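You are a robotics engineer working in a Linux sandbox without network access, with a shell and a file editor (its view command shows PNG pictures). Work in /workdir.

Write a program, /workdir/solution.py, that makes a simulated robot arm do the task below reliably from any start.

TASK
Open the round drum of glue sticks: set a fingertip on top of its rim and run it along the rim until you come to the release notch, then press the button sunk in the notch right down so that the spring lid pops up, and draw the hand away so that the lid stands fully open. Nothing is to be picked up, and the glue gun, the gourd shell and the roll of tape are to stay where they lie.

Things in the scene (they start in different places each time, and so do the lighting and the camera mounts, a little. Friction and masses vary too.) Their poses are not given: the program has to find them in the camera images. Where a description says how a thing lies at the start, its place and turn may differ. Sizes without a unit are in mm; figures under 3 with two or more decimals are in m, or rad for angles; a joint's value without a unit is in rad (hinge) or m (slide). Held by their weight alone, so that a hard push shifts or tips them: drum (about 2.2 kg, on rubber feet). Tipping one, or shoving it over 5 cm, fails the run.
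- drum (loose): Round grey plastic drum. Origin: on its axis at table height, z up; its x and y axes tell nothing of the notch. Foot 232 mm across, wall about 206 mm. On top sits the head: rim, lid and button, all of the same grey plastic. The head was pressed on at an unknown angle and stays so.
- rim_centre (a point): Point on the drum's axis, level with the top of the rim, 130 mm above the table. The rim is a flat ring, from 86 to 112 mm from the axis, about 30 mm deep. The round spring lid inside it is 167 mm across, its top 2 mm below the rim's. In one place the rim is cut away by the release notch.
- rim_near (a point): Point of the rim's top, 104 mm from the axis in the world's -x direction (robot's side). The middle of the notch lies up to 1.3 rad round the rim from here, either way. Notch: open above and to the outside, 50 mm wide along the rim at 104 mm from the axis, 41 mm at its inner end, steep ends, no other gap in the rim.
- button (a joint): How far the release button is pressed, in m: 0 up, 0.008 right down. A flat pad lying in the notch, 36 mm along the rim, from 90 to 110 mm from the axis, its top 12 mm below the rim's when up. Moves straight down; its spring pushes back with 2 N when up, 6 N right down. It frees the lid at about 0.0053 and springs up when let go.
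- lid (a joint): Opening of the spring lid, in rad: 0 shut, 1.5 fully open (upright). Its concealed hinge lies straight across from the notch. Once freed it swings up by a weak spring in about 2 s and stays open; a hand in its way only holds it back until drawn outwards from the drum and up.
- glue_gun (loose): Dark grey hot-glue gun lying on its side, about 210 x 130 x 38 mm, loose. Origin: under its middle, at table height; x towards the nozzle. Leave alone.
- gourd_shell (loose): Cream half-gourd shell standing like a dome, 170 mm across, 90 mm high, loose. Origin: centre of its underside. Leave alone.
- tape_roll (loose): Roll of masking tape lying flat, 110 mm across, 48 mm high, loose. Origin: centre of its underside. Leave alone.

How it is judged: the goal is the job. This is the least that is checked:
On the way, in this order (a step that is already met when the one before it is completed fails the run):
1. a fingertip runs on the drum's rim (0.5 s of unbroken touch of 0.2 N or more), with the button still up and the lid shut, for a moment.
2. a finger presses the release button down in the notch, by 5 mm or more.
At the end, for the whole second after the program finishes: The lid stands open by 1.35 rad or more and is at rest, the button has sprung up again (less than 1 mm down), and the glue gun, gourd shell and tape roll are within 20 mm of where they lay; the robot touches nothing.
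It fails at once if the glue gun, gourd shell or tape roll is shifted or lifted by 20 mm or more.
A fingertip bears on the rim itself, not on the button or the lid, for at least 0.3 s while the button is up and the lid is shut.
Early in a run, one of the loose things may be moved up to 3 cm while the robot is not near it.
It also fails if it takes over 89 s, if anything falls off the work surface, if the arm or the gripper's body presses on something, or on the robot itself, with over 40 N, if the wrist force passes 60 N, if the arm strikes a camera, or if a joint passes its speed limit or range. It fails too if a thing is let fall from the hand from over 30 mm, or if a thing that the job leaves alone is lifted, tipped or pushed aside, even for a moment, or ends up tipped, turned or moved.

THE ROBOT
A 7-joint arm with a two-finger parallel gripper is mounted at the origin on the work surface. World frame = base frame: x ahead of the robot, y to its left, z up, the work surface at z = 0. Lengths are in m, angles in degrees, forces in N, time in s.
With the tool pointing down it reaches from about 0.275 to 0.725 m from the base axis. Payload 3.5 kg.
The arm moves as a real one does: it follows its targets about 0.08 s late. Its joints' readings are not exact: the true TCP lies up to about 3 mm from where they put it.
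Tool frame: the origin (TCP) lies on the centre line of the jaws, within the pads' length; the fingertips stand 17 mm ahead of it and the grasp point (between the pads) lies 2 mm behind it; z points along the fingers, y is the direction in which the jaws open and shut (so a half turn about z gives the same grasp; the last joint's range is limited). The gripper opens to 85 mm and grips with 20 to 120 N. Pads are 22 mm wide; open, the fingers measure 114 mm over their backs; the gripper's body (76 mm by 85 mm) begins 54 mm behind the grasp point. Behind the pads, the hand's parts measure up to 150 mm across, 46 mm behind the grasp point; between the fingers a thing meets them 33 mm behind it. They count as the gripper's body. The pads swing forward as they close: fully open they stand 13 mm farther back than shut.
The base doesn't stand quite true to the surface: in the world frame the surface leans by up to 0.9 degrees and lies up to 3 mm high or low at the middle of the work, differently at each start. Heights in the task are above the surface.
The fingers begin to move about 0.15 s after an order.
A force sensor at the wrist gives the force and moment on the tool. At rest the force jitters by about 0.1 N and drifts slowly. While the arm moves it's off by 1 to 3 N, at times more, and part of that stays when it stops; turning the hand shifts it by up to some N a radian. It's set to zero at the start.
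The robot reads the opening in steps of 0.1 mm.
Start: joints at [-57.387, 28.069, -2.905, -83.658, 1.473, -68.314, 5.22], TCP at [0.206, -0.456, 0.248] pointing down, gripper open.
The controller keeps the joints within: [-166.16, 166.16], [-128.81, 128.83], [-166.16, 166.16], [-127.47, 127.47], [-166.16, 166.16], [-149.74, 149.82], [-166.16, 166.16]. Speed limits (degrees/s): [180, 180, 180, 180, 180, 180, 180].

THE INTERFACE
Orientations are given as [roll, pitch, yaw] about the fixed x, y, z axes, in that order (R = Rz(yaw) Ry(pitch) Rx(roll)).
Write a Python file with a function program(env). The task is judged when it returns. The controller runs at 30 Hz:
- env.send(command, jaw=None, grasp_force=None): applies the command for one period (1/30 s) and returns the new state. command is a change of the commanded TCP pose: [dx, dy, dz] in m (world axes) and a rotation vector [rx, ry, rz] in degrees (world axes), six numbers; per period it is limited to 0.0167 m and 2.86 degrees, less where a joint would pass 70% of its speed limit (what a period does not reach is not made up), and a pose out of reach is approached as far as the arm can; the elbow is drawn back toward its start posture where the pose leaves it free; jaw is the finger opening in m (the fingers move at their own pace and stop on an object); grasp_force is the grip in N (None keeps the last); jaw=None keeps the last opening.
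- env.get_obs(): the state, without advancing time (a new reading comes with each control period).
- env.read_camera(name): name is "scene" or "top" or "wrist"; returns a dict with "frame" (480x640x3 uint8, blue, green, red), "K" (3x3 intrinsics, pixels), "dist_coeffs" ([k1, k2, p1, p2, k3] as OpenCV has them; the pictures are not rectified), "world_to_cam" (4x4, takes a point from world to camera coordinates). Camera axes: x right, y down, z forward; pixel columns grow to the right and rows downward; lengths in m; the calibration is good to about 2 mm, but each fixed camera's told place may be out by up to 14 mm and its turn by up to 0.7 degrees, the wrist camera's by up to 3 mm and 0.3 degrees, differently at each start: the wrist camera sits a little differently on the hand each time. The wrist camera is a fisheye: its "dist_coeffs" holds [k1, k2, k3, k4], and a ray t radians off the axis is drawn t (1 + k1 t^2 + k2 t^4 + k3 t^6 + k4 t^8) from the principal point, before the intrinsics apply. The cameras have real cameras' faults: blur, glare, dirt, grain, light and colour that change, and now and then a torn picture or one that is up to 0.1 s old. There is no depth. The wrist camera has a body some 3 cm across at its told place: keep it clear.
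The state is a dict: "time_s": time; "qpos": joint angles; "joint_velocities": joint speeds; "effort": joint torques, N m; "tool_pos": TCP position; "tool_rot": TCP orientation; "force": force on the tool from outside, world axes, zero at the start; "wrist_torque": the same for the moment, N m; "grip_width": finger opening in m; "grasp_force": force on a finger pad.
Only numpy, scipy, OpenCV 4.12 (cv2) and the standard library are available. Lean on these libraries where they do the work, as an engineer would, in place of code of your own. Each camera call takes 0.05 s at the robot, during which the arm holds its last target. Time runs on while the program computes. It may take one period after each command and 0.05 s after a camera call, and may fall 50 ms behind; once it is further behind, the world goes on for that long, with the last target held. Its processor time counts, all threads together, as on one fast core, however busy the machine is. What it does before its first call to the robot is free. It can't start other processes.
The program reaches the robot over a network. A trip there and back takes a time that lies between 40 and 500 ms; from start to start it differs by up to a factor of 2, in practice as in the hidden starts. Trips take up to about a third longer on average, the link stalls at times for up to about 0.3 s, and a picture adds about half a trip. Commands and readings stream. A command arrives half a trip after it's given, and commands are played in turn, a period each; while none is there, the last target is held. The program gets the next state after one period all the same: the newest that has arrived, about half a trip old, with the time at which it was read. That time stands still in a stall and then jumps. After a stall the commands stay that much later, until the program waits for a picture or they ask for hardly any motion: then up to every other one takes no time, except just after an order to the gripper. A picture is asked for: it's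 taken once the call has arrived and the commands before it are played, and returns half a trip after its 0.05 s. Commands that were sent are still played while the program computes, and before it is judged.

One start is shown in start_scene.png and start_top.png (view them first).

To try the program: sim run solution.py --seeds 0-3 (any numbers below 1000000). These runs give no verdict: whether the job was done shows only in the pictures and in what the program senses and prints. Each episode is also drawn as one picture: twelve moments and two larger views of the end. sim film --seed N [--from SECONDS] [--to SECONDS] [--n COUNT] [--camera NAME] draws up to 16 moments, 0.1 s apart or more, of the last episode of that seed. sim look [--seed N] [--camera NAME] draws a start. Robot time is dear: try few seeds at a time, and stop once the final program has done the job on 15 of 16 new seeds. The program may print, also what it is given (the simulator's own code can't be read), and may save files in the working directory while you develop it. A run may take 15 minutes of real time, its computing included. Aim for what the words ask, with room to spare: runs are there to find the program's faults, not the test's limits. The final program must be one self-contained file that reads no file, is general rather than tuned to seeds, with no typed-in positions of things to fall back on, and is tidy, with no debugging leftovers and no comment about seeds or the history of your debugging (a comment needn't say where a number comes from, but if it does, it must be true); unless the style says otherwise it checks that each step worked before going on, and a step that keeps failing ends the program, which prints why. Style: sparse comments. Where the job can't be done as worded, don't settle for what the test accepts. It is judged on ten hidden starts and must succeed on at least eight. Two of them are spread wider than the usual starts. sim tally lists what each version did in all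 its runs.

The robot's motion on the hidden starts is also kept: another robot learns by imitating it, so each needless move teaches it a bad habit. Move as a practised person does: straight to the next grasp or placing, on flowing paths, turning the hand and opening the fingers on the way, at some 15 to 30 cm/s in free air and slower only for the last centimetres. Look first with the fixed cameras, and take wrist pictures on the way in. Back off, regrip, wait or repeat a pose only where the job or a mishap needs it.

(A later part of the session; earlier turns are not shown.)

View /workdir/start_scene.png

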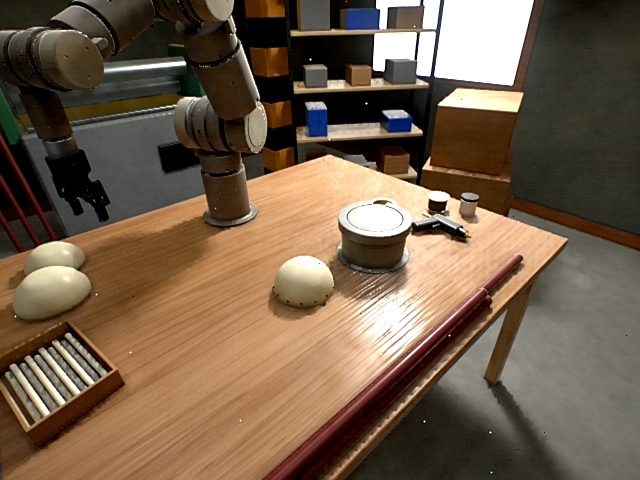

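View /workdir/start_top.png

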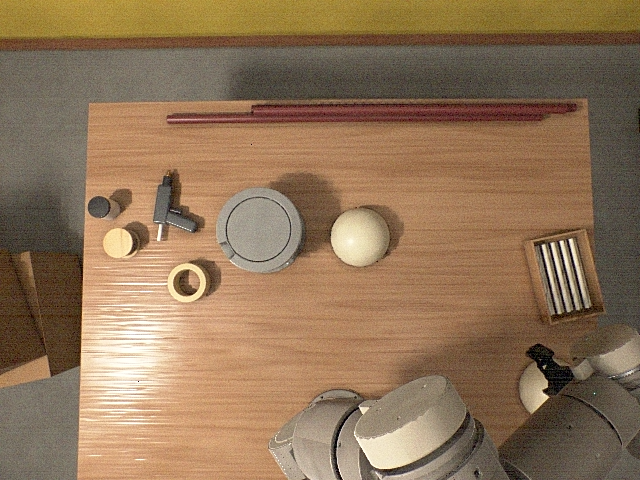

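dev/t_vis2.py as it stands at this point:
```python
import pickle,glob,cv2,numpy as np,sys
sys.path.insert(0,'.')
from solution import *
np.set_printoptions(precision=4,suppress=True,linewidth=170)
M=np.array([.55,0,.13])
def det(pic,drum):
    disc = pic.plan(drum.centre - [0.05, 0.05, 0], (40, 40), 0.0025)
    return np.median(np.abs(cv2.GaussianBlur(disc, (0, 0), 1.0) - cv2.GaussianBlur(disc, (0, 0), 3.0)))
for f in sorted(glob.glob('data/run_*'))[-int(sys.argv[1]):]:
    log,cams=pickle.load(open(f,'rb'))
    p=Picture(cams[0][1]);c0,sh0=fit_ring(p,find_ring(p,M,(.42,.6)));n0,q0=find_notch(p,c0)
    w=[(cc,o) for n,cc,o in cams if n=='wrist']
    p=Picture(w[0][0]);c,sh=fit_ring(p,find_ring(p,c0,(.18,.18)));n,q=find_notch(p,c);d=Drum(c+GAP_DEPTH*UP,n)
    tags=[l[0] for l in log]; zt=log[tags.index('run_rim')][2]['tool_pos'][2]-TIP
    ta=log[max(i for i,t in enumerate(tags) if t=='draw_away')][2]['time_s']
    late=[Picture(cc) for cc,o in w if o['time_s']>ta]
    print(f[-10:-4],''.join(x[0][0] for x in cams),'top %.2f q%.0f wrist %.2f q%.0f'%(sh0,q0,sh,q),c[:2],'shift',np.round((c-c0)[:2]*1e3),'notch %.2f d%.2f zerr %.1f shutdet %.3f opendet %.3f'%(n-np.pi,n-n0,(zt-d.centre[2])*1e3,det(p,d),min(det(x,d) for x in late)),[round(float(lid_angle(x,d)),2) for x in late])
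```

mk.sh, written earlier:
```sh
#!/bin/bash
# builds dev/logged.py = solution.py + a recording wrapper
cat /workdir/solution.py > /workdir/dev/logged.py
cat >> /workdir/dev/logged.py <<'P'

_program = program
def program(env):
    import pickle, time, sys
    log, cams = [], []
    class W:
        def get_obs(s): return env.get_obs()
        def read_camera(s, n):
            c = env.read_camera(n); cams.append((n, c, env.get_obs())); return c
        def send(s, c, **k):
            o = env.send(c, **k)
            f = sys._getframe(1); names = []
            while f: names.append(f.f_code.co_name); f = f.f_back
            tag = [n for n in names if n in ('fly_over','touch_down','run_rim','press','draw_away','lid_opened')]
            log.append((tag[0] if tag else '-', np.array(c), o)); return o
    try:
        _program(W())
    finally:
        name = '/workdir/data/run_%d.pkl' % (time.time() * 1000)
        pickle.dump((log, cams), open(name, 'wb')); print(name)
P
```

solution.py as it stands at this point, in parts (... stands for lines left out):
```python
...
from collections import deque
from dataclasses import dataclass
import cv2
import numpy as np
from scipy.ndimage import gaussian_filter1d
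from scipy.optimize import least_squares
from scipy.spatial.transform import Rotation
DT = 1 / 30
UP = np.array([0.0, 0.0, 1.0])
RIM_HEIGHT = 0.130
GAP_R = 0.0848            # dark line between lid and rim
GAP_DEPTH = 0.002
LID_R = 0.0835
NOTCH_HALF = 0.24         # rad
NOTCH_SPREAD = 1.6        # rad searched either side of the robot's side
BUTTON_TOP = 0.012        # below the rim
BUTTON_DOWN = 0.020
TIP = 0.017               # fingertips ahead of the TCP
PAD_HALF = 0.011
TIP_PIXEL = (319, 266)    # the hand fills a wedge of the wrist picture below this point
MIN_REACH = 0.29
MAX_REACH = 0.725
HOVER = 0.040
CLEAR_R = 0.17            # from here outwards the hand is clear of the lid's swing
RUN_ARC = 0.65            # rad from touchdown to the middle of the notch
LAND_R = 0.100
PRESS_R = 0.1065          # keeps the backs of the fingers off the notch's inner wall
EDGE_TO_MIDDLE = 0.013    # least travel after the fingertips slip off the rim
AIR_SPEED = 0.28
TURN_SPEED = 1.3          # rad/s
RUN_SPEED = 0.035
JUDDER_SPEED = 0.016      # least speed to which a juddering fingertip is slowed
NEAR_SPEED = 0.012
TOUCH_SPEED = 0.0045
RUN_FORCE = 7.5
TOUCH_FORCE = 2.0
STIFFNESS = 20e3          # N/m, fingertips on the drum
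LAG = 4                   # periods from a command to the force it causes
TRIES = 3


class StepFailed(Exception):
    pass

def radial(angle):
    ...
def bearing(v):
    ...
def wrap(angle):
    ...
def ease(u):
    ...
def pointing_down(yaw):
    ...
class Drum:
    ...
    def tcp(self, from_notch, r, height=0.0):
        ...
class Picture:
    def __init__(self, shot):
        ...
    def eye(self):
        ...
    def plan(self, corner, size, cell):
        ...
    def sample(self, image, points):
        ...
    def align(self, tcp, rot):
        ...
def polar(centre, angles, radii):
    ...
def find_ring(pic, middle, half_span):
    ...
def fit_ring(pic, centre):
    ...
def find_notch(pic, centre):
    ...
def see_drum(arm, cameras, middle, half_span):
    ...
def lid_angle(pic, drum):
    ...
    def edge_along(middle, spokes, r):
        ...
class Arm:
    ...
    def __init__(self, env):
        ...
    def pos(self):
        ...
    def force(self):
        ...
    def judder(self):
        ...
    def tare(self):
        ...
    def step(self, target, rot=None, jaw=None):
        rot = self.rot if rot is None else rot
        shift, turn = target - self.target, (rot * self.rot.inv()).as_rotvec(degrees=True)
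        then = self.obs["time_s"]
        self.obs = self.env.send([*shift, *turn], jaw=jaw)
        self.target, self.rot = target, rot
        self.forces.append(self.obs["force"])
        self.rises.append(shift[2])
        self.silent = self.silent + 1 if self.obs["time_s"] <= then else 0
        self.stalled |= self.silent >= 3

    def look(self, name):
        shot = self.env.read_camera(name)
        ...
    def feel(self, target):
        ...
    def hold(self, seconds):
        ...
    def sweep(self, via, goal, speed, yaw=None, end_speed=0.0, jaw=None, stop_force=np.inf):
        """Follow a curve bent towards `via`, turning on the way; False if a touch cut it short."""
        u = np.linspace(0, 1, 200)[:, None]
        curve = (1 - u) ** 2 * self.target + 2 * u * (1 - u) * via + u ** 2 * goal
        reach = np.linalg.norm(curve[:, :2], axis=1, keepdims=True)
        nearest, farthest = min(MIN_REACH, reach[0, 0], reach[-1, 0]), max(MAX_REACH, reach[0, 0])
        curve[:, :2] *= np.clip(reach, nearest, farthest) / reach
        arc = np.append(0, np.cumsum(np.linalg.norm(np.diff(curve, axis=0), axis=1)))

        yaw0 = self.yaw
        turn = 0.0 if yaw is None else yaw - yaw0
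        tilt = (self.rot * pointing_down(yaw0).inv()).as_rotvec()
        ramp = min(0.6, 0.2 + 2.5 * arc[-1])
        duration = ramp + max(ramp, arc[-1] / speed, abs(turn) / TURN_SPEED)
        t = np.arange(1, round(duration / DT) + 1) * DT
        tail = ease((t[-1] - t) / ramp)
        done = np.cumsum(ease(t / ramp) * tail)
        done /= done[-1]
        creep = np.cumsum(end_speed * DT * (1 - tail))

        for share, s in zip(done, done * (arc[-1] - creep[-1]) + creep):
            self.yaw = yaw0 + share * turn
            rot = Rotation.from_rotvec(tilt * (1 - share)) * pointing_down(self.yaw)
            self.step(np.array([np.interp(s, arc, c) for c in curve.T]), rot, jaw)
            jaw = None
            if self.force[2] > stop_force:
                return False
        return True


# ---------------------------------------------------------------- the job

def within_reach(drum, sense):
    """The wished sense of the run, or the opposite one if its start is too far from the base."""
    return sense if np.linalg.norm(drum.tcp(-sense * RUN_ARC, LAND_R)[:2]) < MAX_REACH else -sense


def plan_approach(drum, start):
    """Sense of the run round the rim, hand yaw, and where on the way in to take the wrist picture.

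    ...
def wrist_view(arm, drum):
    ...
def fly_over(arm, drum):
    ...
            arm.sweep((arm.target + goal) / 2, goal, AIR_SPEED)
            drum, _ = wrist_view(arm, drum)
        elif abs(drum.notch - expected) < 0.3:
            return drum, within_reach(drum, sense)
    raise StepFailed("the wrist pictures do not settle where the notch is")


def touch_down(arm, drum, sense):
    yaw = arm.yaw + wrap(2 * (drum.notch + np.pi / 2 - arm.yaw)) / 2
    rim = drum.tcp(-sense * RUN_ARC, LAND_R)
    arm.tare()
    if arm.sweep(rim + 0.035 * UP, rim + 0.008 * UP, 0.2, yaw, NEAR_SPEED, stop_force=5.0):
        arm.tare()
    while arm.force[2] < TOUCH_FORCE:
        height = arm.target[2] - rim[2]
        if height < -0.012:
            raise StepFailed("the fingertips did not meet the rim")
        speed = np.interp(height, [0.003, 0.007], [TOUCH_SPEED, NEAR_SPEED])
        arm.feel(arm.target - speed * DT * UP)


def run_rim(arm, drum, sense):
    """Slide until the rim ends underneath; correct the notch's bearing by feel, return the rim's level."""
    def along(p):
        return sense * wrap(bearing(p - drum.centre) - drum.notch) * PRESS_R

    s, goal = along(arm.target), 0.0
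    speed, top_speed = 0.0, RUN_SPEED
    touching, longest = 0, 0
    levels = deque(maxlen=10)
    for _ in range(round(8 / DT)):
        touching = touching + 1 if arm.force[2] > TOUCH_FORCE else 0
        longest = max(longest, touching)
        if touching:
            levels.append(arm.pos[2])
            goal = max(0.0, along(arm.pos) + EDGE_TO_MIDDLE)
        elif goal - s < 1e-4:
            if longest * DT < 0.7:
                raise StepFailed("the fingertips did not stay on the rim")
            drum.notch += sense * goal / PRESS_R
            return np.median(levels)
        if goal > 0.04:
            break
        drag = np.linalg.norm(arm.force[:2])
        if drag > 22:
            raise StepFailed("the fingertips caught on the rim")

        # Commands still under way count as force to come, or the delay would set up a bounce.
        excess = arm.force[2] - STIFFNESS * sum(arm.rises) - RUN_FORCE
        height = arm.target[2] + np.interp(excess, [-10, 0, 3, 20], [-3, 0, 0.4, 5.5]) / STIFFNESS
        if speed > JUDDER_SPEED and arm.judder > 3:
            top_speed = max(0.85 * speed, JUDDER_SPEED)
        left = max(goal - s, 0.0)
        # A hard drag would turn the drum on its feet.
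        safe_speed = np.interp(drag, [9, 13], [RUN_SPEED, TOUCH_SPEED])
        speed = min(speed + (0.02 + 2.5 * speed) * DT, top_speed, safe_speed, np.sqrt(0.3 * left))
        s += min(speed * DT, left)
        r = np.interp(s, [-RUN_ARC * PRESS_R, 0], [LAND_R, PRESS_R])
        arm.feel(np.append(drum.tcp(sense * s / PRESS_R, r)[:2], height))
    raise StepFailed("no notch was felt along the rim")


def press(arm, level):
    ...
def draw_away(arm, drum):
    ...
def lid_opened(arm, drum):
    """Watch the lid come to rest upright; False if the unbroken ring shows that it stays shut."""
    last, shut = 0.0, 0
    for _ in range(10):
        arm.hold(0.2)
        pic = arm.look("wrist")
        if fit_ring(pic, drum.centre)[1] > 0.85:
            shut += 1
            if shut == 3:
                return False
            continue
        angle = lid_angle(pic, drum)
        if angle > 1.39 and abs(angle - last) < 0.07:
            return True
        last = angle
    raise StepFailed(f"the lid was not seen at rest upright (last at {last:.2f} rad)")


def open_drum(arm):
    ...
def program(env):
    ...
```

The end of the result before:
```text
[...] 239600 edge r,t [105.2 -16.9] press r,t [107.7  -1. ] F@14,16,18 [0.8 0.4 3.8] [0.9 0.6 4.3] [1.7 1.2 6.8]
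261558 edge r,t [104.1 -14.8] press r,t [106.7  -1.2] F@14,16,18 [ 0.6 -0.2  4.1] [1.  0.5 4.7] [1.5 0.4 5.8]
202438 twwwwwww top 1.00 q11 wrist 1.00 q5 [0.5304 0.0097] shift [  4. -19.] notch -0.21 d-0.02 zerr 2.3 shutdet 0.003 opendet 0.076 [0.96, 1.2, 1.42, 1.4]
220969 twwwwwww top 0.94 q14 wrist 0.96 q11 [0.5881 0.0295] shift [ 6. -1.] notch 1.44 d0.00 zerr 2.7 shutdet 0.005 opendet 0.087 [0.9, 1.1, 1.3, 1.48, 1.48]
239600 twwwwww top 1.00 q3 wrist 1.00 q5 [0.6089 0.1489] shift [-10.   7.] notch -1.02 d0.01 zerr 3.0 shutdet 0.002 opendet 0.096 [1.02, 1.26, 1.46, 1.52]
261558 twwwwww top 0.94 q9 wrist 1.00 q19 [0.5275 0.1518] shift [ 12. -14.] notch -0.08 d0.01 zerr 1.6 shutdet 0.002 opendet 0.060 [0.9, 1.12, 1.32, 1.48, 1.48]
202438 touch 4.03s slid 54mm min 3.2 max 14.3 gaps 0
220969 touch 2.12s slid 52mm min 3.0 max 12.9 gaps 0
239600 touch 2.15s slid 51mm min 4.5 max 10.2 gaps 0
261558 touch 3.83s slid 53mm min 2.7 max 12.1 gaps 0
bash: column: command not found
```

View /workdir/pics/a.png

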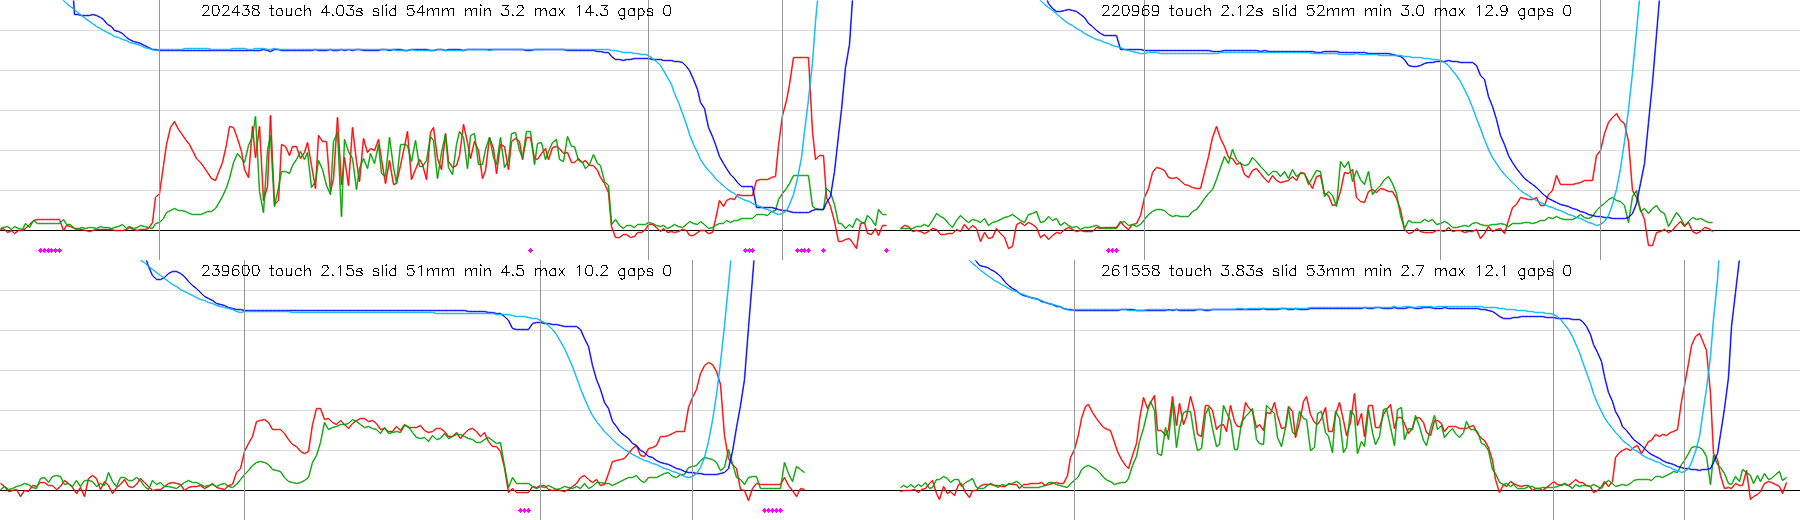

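```bash
cd /workdir; awk 'length>112' solution.py; md5sum solution.py; sim run solution.py --seeds 300-303 | grep -v drawn; sim run solution.py --seeds 304-307 | grep -v drawn
```

```text
b9a4f7829afcf03d8e158f646c0b4f6e  solution.py
seed 300: ran (13.31 s)
  peaks (forces smoothed over 0.04 s; joint_speed as a share of its limit): {'wrist_N': 17.68, 'joint_speed': 0.28}
  printed:
    Done: button pressed 8.1 mm, lid seen at rest upright.
seed 301: ran (12.73 s)
  peaks (forces smoothed over 0.04 s; joint_speed as a share of its limit): {'wrist_N': 15.78, 'joint_speed': 0.16}
  printed:
    Done: button pressed 7.7 mm, lid seen at rest upright.
seed 302: ran (15.67 s)
  peaks (forces smoothed over 0.04 s; joint_speed as a share of its limit): {'wrist_N': 17.48, 'joint_speed': 0.33}
  printed:
    Done: button pressed 8.1 mm, lid seen at rest upright.
seed 303: ran (12.33 s)
  peaks (forces smoothed over 0.04 s; joint_speed as a share of its limit): {'wrist_N': 18.73, 'joint_speed': 0.2}
  printed:
    Done: button pressed 8.0 mm, lid seen at rest upright.
4 run
seed 304: ran (19.42 s)
  peaks (forces smoothed over 0.04 s; joint_speed as a share of its limit): {'wrist_N': 25.01, 'joint_speed': 0.21}
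  printed:
    Lifting off: the fingertips did not stay on the rim.
    Done: button pressed 8.1 mm, lid seen at rest upright.
seed 305: ran (14.31 s)
  peaks (forces smoothed over 0.04 s; joint_speed as a share of its limit): {'wrist_N': 15.72, 'joint_speed': 0.19}
  printed:
    Done: button pressed 7.9 mm, lid seen at rest upright.
seed 306: ran (13.73 s)
  peaks (forces smoothed over 0.04 s; joint_speed as a share of its limit): {'wrist_N': 14.67, 'joint_speed': 0.21}
  printed:
    Done: button pressed 7.9 mm, lid seen at rest upright.
seed 307: ran (14.44 s)
  peaks (forces smoothed over 0.04 s; joint_speed as a share of its limit): {'wrist_N': 19.77, 'joint_speed': 0.36}
  printed:
    Done: button pressed 7.8 mm, lid seen at rest upright.
4 run
```

```bash
cd /workdir; dev/mk.sh; sim run dev/logged.py --seeds 304; python3 dev/t_vis2.py 1; python3 dev/plot.py 1; python3 - <<'E'
import pickle,glob,numpy as np
np.set_printoptions(precision=2,suppress=True,linewidth=200)
log,cams=pickle.load(open(sorted(glob.glob('data/run_*'))[-1],'rb'));tags=[l[0] for l in log];ir=tags.index('run_rim')
cmd=np.cumsum([l[1][:3] for l in log],0)
for i in range(ir-24,ir+30,1):
    o=log[i][2];print(i-ir,tags[i],'%.2f'%o['time_s'],'%.2f'%((cmd[i]-cmd[ir])[2]*1e3),o['tool_pos']*1e3,o['force'],o['qpos'][3])
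E
```

View /workdir/pics/a.png

```text
seed 304: ran (19.48 s, 0.06 s of it while the program computed)
  peaks (forces smoothed over 0.04 s; joint_speed as a share of its limit): {'wrist_N': 25.01, 'joint_speed': 0.21}
  printed:
    Lifting off: the fingertips did not stay on the rim.
    Done: button pressed 8.1 mm, lid seen at rest upright.
    /workdir/data/run_1799225339768.pkl
seed 304 drawn, picture: /workdir/pics/film_72_304.png
1 run
339768 twwwwwwwww top 0.97 q10 wrist 0.98 q28 [0.4793 0.2225] shift [  1. -14.] notch -0.40 d-0.02 zerr 18.9 shutdet 0.002 opendet 0.118 [0.9, 1.12, 1.36, 1.48, 1.48]
339768 touch 2.33s slid 54mm min 6.5 max 19.9 gaps 0
-24 touch_down 3.96 32.45 [392.47 205.84 190.24] [ 1.61 -0.27 -0.21] -107.25385001171061
-23 touch_down 4.00 31.65 [393.96 211.29 189.57] [1.67 0.28 0.57] -106.5265218719827
-22 touch_down 4.03 30.76 [395.5  216.05 188.98] [ 0.45 -0.67  0.34] -105.87753373105487
-21 touch_down 4.06 29.79 [396.86 219.8  188.51] [ 0.44 -0.2   0.87] -105.35391903630875
-20 touch_down 4.10 28.73 [399.35 226.47 187.65] [2.43 0.07 1.5 ] -104.41647960720613
-19 touch_down 4.12 27.58 [400.91 230.71 187.07] [ 2.   -1.34  0.26] -103.81993300482684
-18 touch_down 4.16 26.30 [403.04 236.59 186.19] [ 2.09 -0.16  0.3 ] -102.99368018558138
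-17 touch_down 4.19 24.89 [405.21 242.52 185.22] [ 0.84  0.71 -1.51] -102.14415430882472
-16 touch_down 4.23 23.33 [408.01 249.85 183.9 ] [ 2.31  0.64 -1.  ] -101.06528923125448
-15 touch_down 4.23 21.62 [408.01 249.85 183.9 ] [ 2.31  0.64 -1.  ] -101.06528923125448
-14 touch_down 4.23 19.78 [408.01 249.85 183.9 ] [ 2.31  0.64 -1.  ] -101.06528923125448
-13 touch_down 4.23 17.81 [408.01 249.85 183.9 ] [ 2.31  0.64 -1.  ] -101.06528923125448
-12 touch_down 4.23 15.73 [408.01 249.85 183.9 ] [ 2.31  0.64 -1.  ] -101.06528923125448
-11 touch_down 4.23 13.55 [408.01 249.85 183.9 ] [ 2.31  0.64 -1.  ] -101.06528923125448
-10 touch_down 4.42 11.32 [418.74 279.84 175.99] [ 2.74  3.64 -1.26] -96.70664190115802
-9 touch_down 4.47 9.09 [418.74 280.01 175.49] [ 1.66  1.24 -0.68] -96.64172037176952
-8 touch_down 4.50 6.97 [418.92 279.03 176.02] [ 1.14 -1.17 -0.1 ] -96.67058464930463
-7 touch_down 4.53 5.04 [419.31 278.69 176.49] [ 1.1  -0.94  0.67] -96.63217503431305
-6 touch_down 4.57 3.43 [420.22 280.39 176.53] [ 0.07 -3.16  1.47] -96.2941732548535
-5 touch_down 4.59 2.16 [421.35 283.76 176.04] [-0.68 -1.58  0.72] -95.84744508010611
-4 touch_down 4.62 1.24 [423.23 289.73 174.64] [0.63 0.83 0.56] -95.10158336938366
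-3 touch_down 4.67 0.59 [425.55 296.63 172.04] [ 1.04  1.28 -0.64] -94.19079722557822
-2 touch_down 4.70 0.12 [427.27 301.14 169.63] [ 2.31  4.11 -0.13] -93.54667960003117
-1 touch_down 4.72 -0.27 [428.1  303.7  167.63] [2.15 3.29 1.45] -93.15496299887099
0 run_rim 4.75 0.00 [428.5  305.57 165.5 ] [2.23 2.75 0.93] -92.85037270384268
1 run_rim 5.12 -0.10 [431.54 309.72 155.24] [1.48 0.58 0.46] -91.7941503821897
2 run_rim 5.12 -0.16 [431.54 309.72 155.24] [1.48 0.58 0.46] -91.7941503821897
3 run_rim 5.18 -0.21 [431.56 309.85 155.23] [ 1.19  0.49 -0.1 ] -91.78071990704134
4 run_rim 5.23 -0.25 [431.39 309.8  155.08] [ 0.9   0.27 -0.49] -91.7906661834356
5 run_rim 5.26 -0.29 [431.43 309.85 155.14] [ 1.1   0.26 -0.28] -91.7846436165761
6 run_rim 5.30 -0.34 [431.38 309.99 155.2 ] [ 1.17 -0.01  0.19] -91.76155427124722
7 run_rim 5.33 -0.38 [431.23 310.16 155.12] [0.71 0.27 0.12] -91.73314128870264
8 run_rim 5.36 -0.43 [431.04 310.36 154.98] [ 0.86  0.4  -0.21] -91.67706681249759
9 run_rim 5.40 -0.48 [430.94 310.31 154.84] [ 1.03  0.08 -0.35] -91.59901985601026
10 run_rim 5.43 -0.53 [430.96 310.11 154.77] [ 1.43  0.27 -0.06] -91.53852552105887
11 run_rim 5.46 -0.58 [430.93 309.94 154.7 ] [ 1.43  0.22 -0.01] -91.50045256977629
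12 run_rim 5.50 -0.62 [430.73 309.77 154.55] [ 1.34  0.63 -0.08] -91.45280379827949
13 run_rim 5.53 -0.67 [430.46 309.72 154.45] [ 1.46  0.79 -0.23] -91.42673144005009
14 run_rim 5.57 -0.72 [430.14 309.69 154.35] [1.55 0.85 0.17] -91.4111592111814
15 run_rim 5.60 -0.76 [429.79 309.61 154.27] [ 1.85  0.11 -0.19] -91.40555870510094
16 run_rim 5.63 -0.81 [429.42 309.5  154.2 ] [ 1.24  0.18 -0.35] -91.406857908448
17 run_rim 5.67 -0.86 [429.09 309.4  154.2 ] [ 0.72  0.02 -0.54] -91.40842898904843
18 run_rim 5.70 -0.92 [428.83 309.36 154.27] [ 0.94  0.07 -0.56] -91.40715935755324
19 run_rim 5.73 -0.97 [428.62 309.34 154.4 ] [ 1.19  0.64 -0.59] -91.40540537998636
20 run_rim 5.77 -1.02 [428.41 309.35 154.5 ] [1.4  0.94 0.09] -91.40505609403786
21 run_rim 5.80 -1.06 [428.07 309.29 154.47] [1.3  0.91 0.2 ] -91.42861228244608
22 run_rim 5.82 -1.10 [427.76 309.13 154.37] [0.9  0.86 0.33] -91.46027966769783
23 run_rim 5.86 -1.14 [426.64 308.5  153.86] [1.47 1.24 0.38] -91.58904805588959
24 run_rim 5.89 -1.19 [425.49 307.81 153.27] [ 2.23  1.32 -0.39] -91.73209766763506
25 run_rim 5.93 -1.25 [423.9  306.83 152.68] [ 1.32  1.16 -1.36] -91.94755612281152
26 run_rim 5.96 -1.31 [423.03 306.29 152.58] [ 1.79  1.13 -0.54] -92.07820744374362
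27 run_rim 6.00 -1.36 [421.74 305.5  152.66] [ 1.51  0.17 -0.35] -92.2877549451274
28 run_rim 6.03 -1.40 [421.03 305.07 152.78] [ 1.29 -0.25 -0.28] -92.40895447730078
29 run_rim 6.06 -1.45 [420.11 304.51 152.95] [ 1.42 -0.35 -0.32] -92.56531190638802
```

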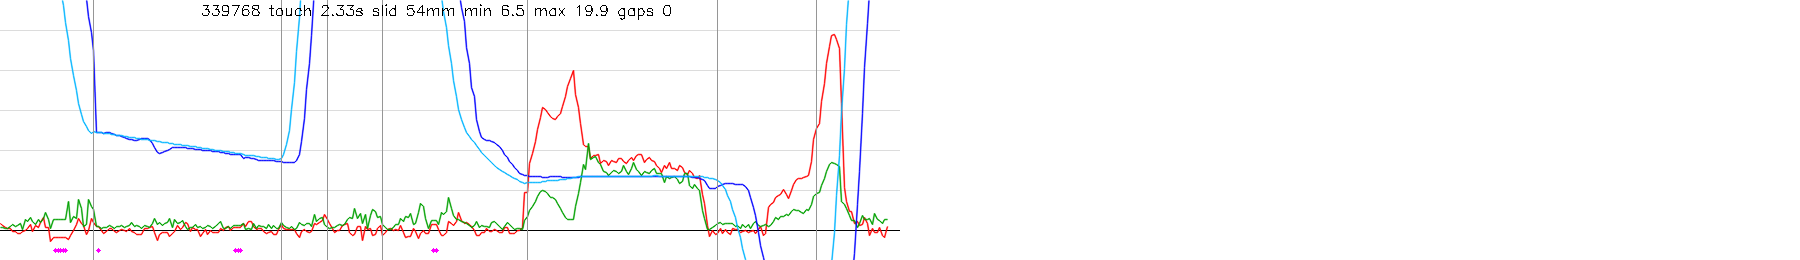

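```bash
cd /workdir; python3 - <<'E'
s=open('solution.py').read()
def rep(a,b):
    global s
    assert s.count(a)==1,a
    s=s.replace(a,b)
rep('''        self.forces.append(self.obs["force"])
        self.rises.append(shift[2])
        self.silent = self.silent + 1 if self.obs["time_s"] <= then else 0
        self.stalled |= self.silent >= 3
''','''        self.rises.append(shift[2])
        self.silent = self.silent + 1 if self.obs["time_s"] <= then else 0
        self.stalled |= self.silent >= 3
        if not self.silent:
            self.forces.append(self.obs["force"])
''')
a=s.index('def touch_down');b=s.index('def run_rim')
s=s[:a]+'''def touch_down(arm, drum, sense):
    yaw = arm.yaw + wrap(2 * (drum.notch + np.pi / 2 - arm.yaw)) / 2
    rim = drum.tcp(-sense * RUN_ARC, LAND_R)
    arm.tare()
    arm.sweep(rim + 0.035 * UP, rim + 0.008 * UP, 0.2, yaw, NEAR_SPEED, stop_force=FIRM_FORCE)
    while arm.force[2] < FIRM_FORCE:
        # Well above the rim a light force is only the sensor's error in motion.
        if arm.pos[2] > rim[2] + 0.0045:
            arm.tare()
        elif arm.force[2] > TOUCH_FORCE:
            return
        height = arm.target[2] - rim[2]
        if height < -0.012:
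            raise StepFailed("the fingertips did not meet the rim")
        speed = np.interp(height, [0.003, 0.007], [TOUCH_SPEED, NEAR_SPEED])
        arm.feel(arm.target - speed * DT * UP)


'''+s[b:]
rep('TOUCH_FORCE = 2.0\n','TOUCH_FORCE = 2.0\nFIRM_FORCE = 6.0\n')
rep('''turning on the way; False if a touch cut it short."""''','''turning on the way; a push from below cuts it short."""''')
rep('''                return False
        return True


# ---------------------------------------------------------------- the job''','''                return


# ---------------------------------------------------------------- the job''')
open('solution.py','w').write(s)
E
dev/mk.sh; sim run dev/logged.py --seeds 304 | grep -v drawn; python3 dev/plot.py 1; md5sum solution.py; sim run solution.py --seeds 400-403 | grep -v drawn; sim run solution.py --seeds 404-407 | grep -v drawn
```

```text
seed 304: ran (14.22 s, 0.05 s of it while the program computed)
  peaks (forces smoothed over 0.04 s; joint_speed as a share of its limit): {'wrist_N': 20.09, 'joint_speed': 0.21}
  printed:
    Done: button pressed 8.1 mm, lid seen at rest upright.
    /workdir/data/run_1799225374588.pkl
1 run
374588 touch 2.64s slid 55mm min 2.2 max 10.6 gaps 0
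2905ca9b1f5bd7e481b87752371c6dfc  solution.py
seed 400: ran (14.82 s, 0.05 s of it while the program computed)
  peaks (forces smoothed over 0.04 s; joint_speed as a share of its limit): {'wrist_N': 22.4, 'joint_speed': 0.33}
  printed:
    Done: button pressed 8.0 mm, lid seen at rest upright.
seed 401: ran (14.08 s)
  peaks (forces smoothed over 0.04 s; joint_speed as a share of its limit): {'wrist_N': 17.39, 'joint_speed': 0.19}
  printed:
    Done: button pressed 7.8 mm, lid seen at rest upright.
seed 402: ran (12.7 s)
  peaks (forces smoothed over 0.04 s; joint_speed as a share of its limit): {'wrist_N': 19.6, 'joint_speed': 0.2}
  printed:
    Done: button pressed 8.3 mm, lid seen at rest upright.
seed 403: ran (14.11 s, 0.05 s of it while the program computed)
  peaks (forces smoothed over 0.04 s; joint_speed as a share of its limit): {'wrist_N': 18.55, 'joint_speed': 0.24}
  printed:
    Done: button pressed 7.7 mm, lid seen at rest upright.
4 run
seed 404: ran (15.78 s)
  peaks (forces smoothed over 0.04 s; joint_speed as a share of its limit): {'wrist_N': 24.57, 'joint_speed': 0.31}
  printed:
    Done: button pressed 8.0 mm, lid seen at rest upright.
seed 405: ran (16.79 s, 0.1 s of it while the program computed)
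  peaks (forces smoothed over 0.04 s; joint_speed as a share of its limit): {'wrist_N': 17.79, 'joint_speed': 0.29}
  printed:
    Done: button pressed 8.5 mm, lid seen at rest upright.
seed 406: ran (12.47 s, 0.05 s of it while the program computed)
  peaks (forces smoothed over 0.04 s; joint_speed as a share of its limit): {'wrist_N': 15.04, 'joint_speed': 0.15}
  printed:
    Done: button pressed 7.8 mm, lid seen at rest upright.
seed 407: ran (14.6 s)
  peaks (forces smoothed over 0.04 s; joint_speed as a share of its limit): {'wrist_N': 11.38, 'joint_speed': 0.18}
  printed:
    Done: button pressed 8.1 mm, lid seen at rest upright.
4 run
```

```bash
cd /workdir; sim run solution.py --seeds 408-411 | grep -v drawn; sim run solution.py --seeds 412-415 | grep -v drawn; python3 - <<'E'
import glob,cv2,numpy as np
for name,rng in(('a',range(400,408)),('b',range(408,416))):
    t=[]
    for s in rng:
        im=cv2.imread(glob.glob('pics/film_*_%d.png'%s)[0])
        left=np.vstack([im[0:225,0:300],im[450:675,900:1200]]);x=np.hstack([left,im[675:1125,640:1040]])
        cv2.putText(x,str(s),(310,30),0,1,(0,0,255),2);t.append(x)
    t.append(t[0]*0)
    cv2.imwrite('pics/%s.png'%name,np.vstack([np.hstack(t[i:i+3]) for i in(0,3,6)]))
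E
```

View /workdir/pics/a.png

View /workdir/pics/b.png

```text
seed 408: ran (12.49 s)
  peaks (forces smoothed over 0.04 s; joint_speed as a share of its limit): {'wrist_N': 18.89, 'joint_speed': 0.32}
  printed:
    Done: button pressed 8.3 mm, lid seen at rest upright.
seed 409: ran (13.2 s, 0.05 s of it while the program computed)
  peaks (forces smoothed over 0.04 s; joint_speed as a share of its limit): {'wrist_N': 17.17, 'joint_speed': 0.36}
  printed:
    Done: button pressed 8.2 mm, lid seen at rest upright.
seed 410: ran (13.46 s, 0.25 s of it while the program computed)
  peaks (forces smoothed over 0.04 s; joint_speed as a share of its limit): {'wrist_N': 16.81, 'joint_speed': 0.31}
  printed:
    Done: button pressed 8.3 mm, lid seen at rest upright.
seed 411: ran (13.86 s)
  peaks (forces smoothed over 0.04 s; joint_speed as a share of its limit): {'wrist_N': 18.98, 'joint_speed': 0.26}
  printed:
    Done: button pressed 8.4 mm, lid seen at rest upright.
4 run
seed 412: ran (14.47 s)
  peaks (forces smoothed over 0.04 s; joint_speed as a share of its limit): {'wrist_N': 17.7, 'joint_speed': 0.29}
  printed:
    Done: button pressed 8.1 mm, lid seen at rest upright.
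seed 413: ran (13.34 s)
  peaks (forces smoothed over 0.04 s; joint_speed as a share of its limit): {'wrist_N': 17.59, 'joint_speed': 0.17}
  printed:
    Done: button pressed 8.3 mm, lid seen at rest upright.
seed 414: ran (13.28 s)
  peaks (forces smoothed over 0.04 s; joint_speed as a share of its limit): {'wrist_N': 21.5, 'joint_speed': 0.25}
  printed:
    Done: button pressed 8.2 mm, lid seen at rest upright.
seed 415: ran (13.19 s)
  peaks (forces smoothed over 0.04 s; joint_speed as a share of its limit): {'wrist_N': 15.73, 'joint_speed': 0.27}
  printed:
    Done: button pressed 8.4 mm, lid seen at rest upright.
4 run
```

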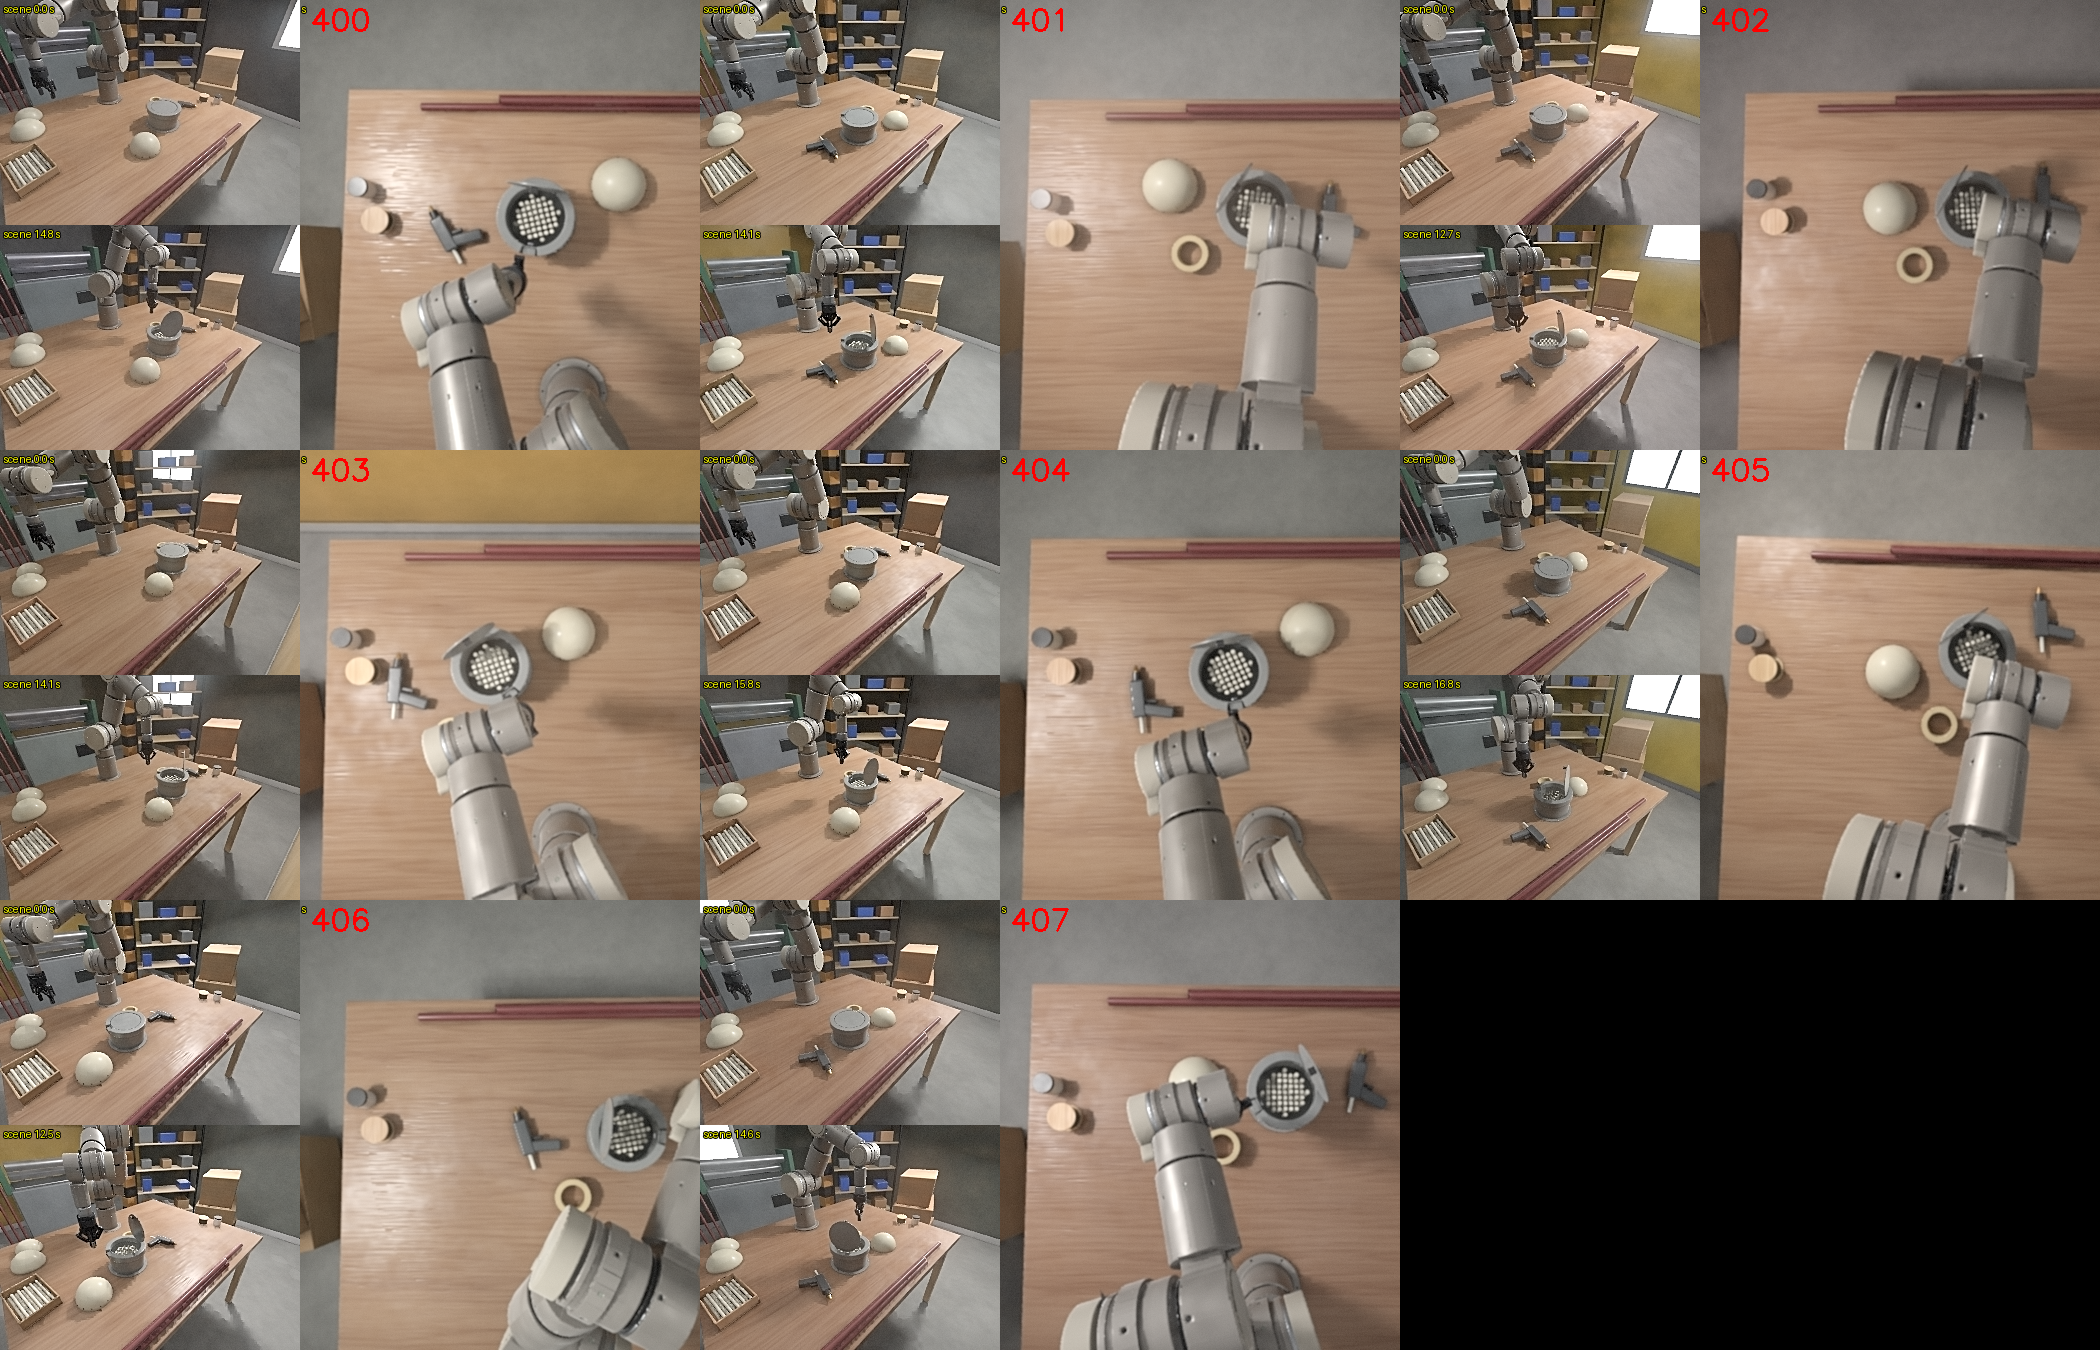

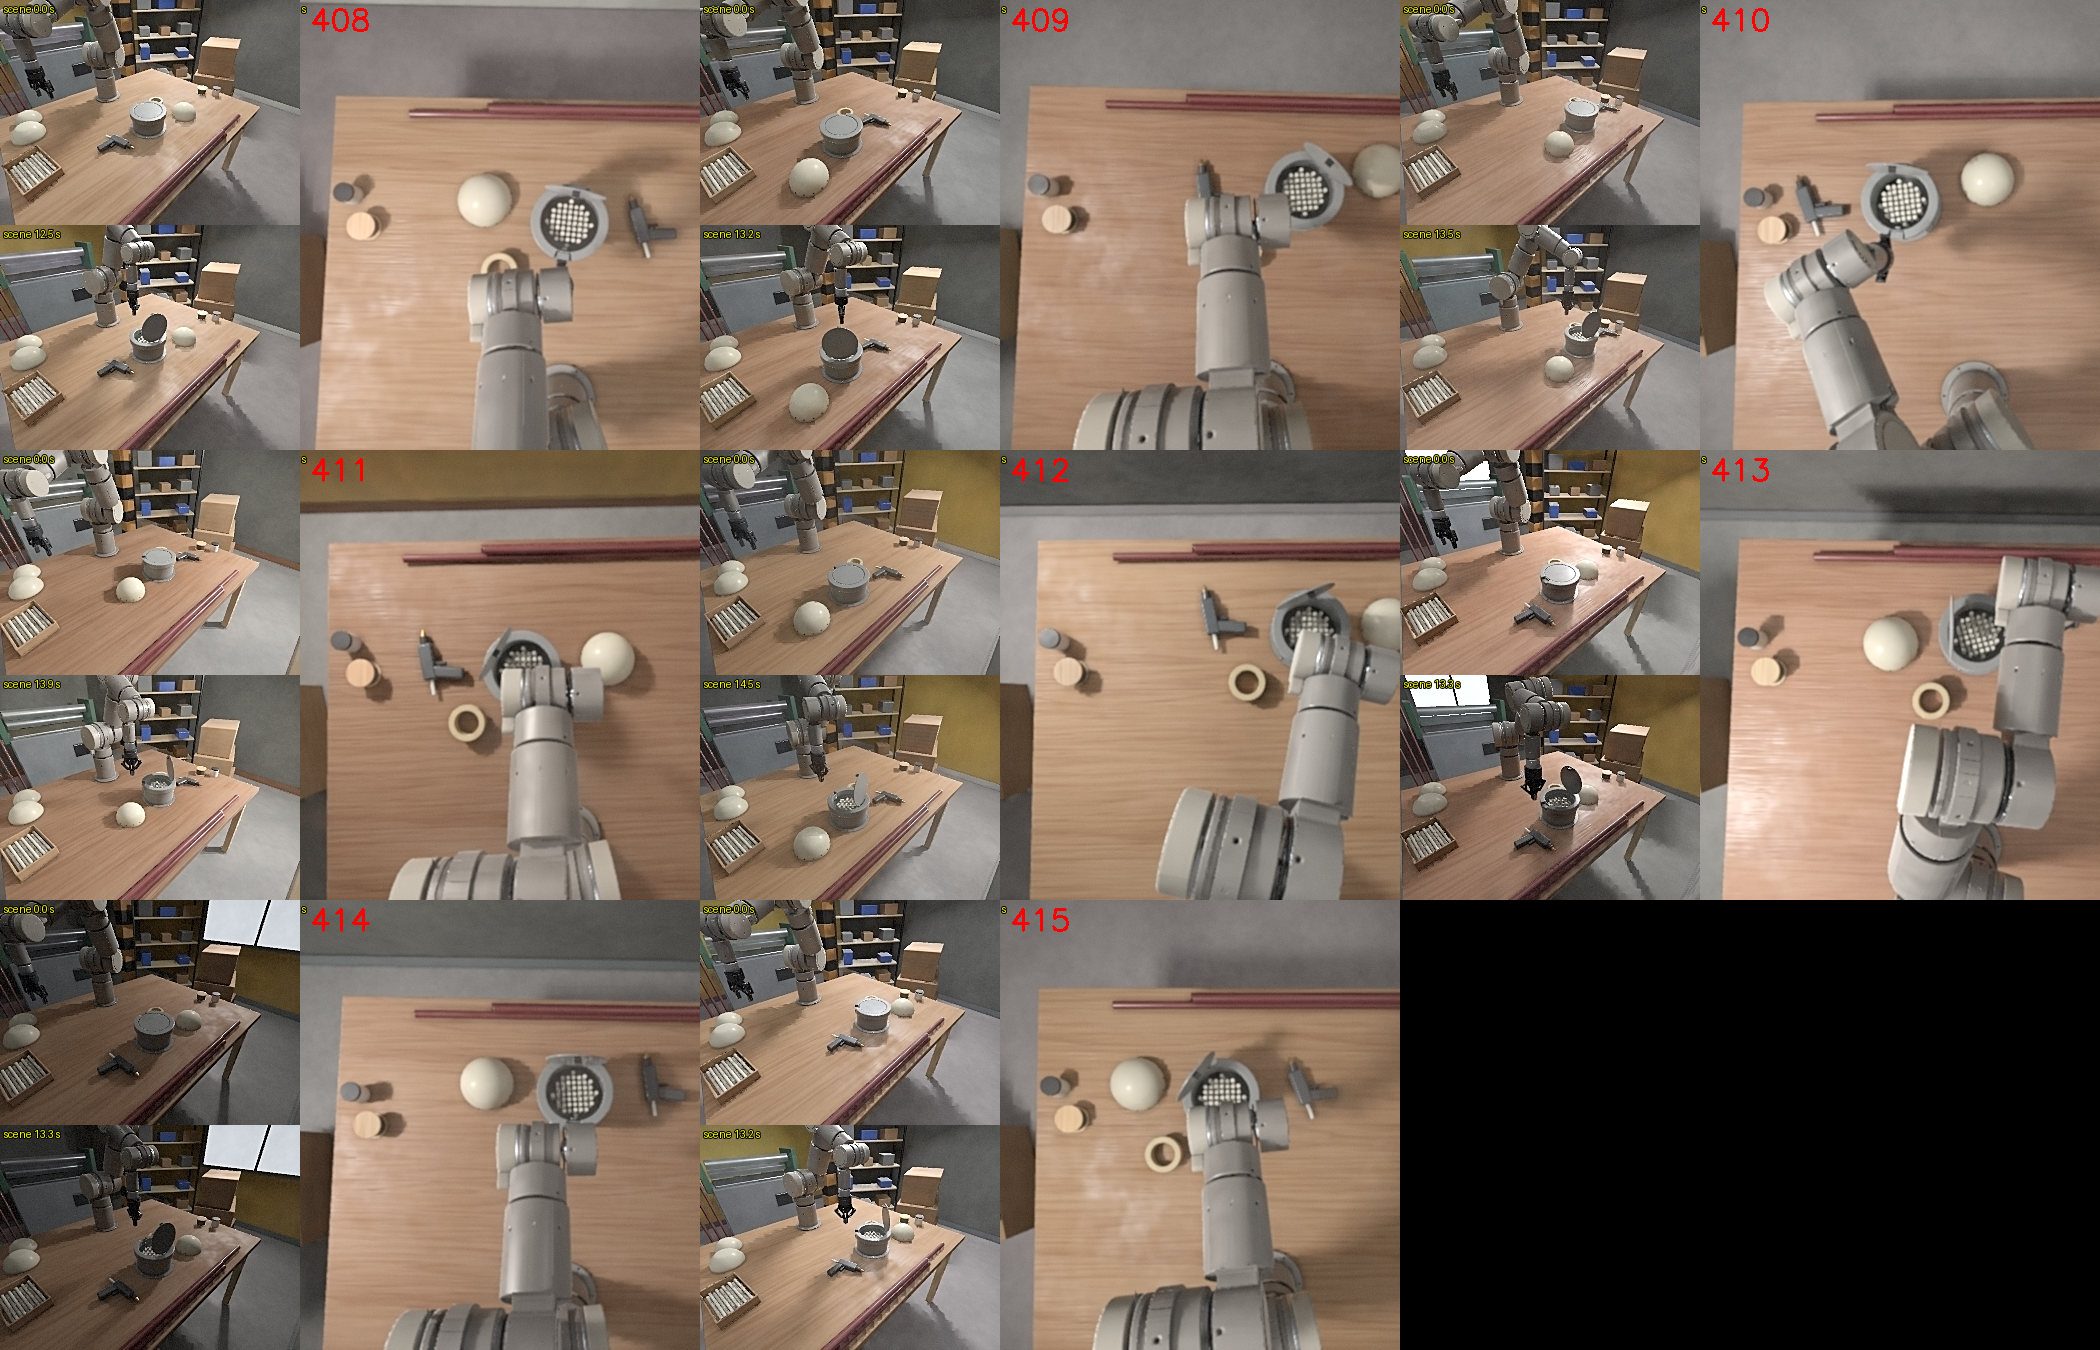

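```bash
cd /workdir; md5sum solution.py; wc -l solution.py; grep -nE "open\(|pickle|seed|print" solution.py; for c in $(grep -oE '^[A-Z_]+ =' solution.py | tr -d ' ='); do [ $(grep -cw $c solution.py) -lt 2 ] && echo unused $c; done; rm -rf __pycache__; sim tally
```

```text
2905ca9b1f5bd7e481b87752371c6dfc  solution.py
492 solution.py
476:            print(f"Lifting off: {why}.")
482:            print(f"Done: button pressed {stroke * 1000:.1f} mm, lid seen at rest upright.")
484:        print(f"The lid stayed shut after a press of {stroke * 1000:.1f} mm.")
492:        print(f"Stopped: {why}.")
versions 1-9: 22 runs
version 10, dev/fB.py: 1 runs, on seeds 15; peak wrist force 20 N, highest fall 0 mm, largest shift of a thing to be left alone 0 mm
version 11, dev/logged.py: 4 runs, on seeds 2,14-16; peak wrist force 17 N, highest fall 0 mm, largest shift of a thing to be left alone 0 mm
version 12, dev/logged.py: 6 runs, on seeds 11,13,17-20; peak wrist force 22 N, highest fall 0 mm, largest shift of a thing to be left alone 0 mm
version 13, solution.py: 8 runs, on seeds 100-107; peak wrist force 27 N, highest fall 0 mm, largest shift of a thing to be left alone 0 mm
version 14, dev/logged.py: 3 runs, on seeds 100-101,106; peak wrist force 27 N, highest fall 0 mm, largest shift of a thing to be left alone 0 mm
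version 15, dev/logged.py: 4 runs, on seeds 3,13,100,106; peak wrist force 19 N, highest fall 0 mm, largest shift of a thing to be left alone 0 mm
version 16, solution.py: 8 runs, on seeds 200-207; peak wrist force 21 N, highest fall 0 mm, largest shift of a thing to be left alone 0 mm
version 17, dev/logged.py: 3 runs, on seeds 203-204,206; peak wrist force 21 N, highest fall 0 mm, largest shift of a thing to be left alone 0 mm
version 18, dev/logged.py: 5 runs, on seeds 1,203-204,206,304; peak wrist force 25 N, highest fall 0 mm, largest shift of a thing to be left alone 0 mm
version 19, solution.py: 8 runs, on seeds 300-307; peak wrist force 25 N, highest fall 0 mm, largest shift of a thing to be left alone 0 mm
version 20, dev/logged.py: 1 runs, on seeds 304; peak wrist force 20 N, highest fall 0 mm, largest shift of a thing to be left alone 0 mm
version 21, solution.py as it stands: 16 runs, on seeds 400-415; peak wrist force 25 N, highest fall 0 mm, largest shift of a thing to be left alone 0 mm
```

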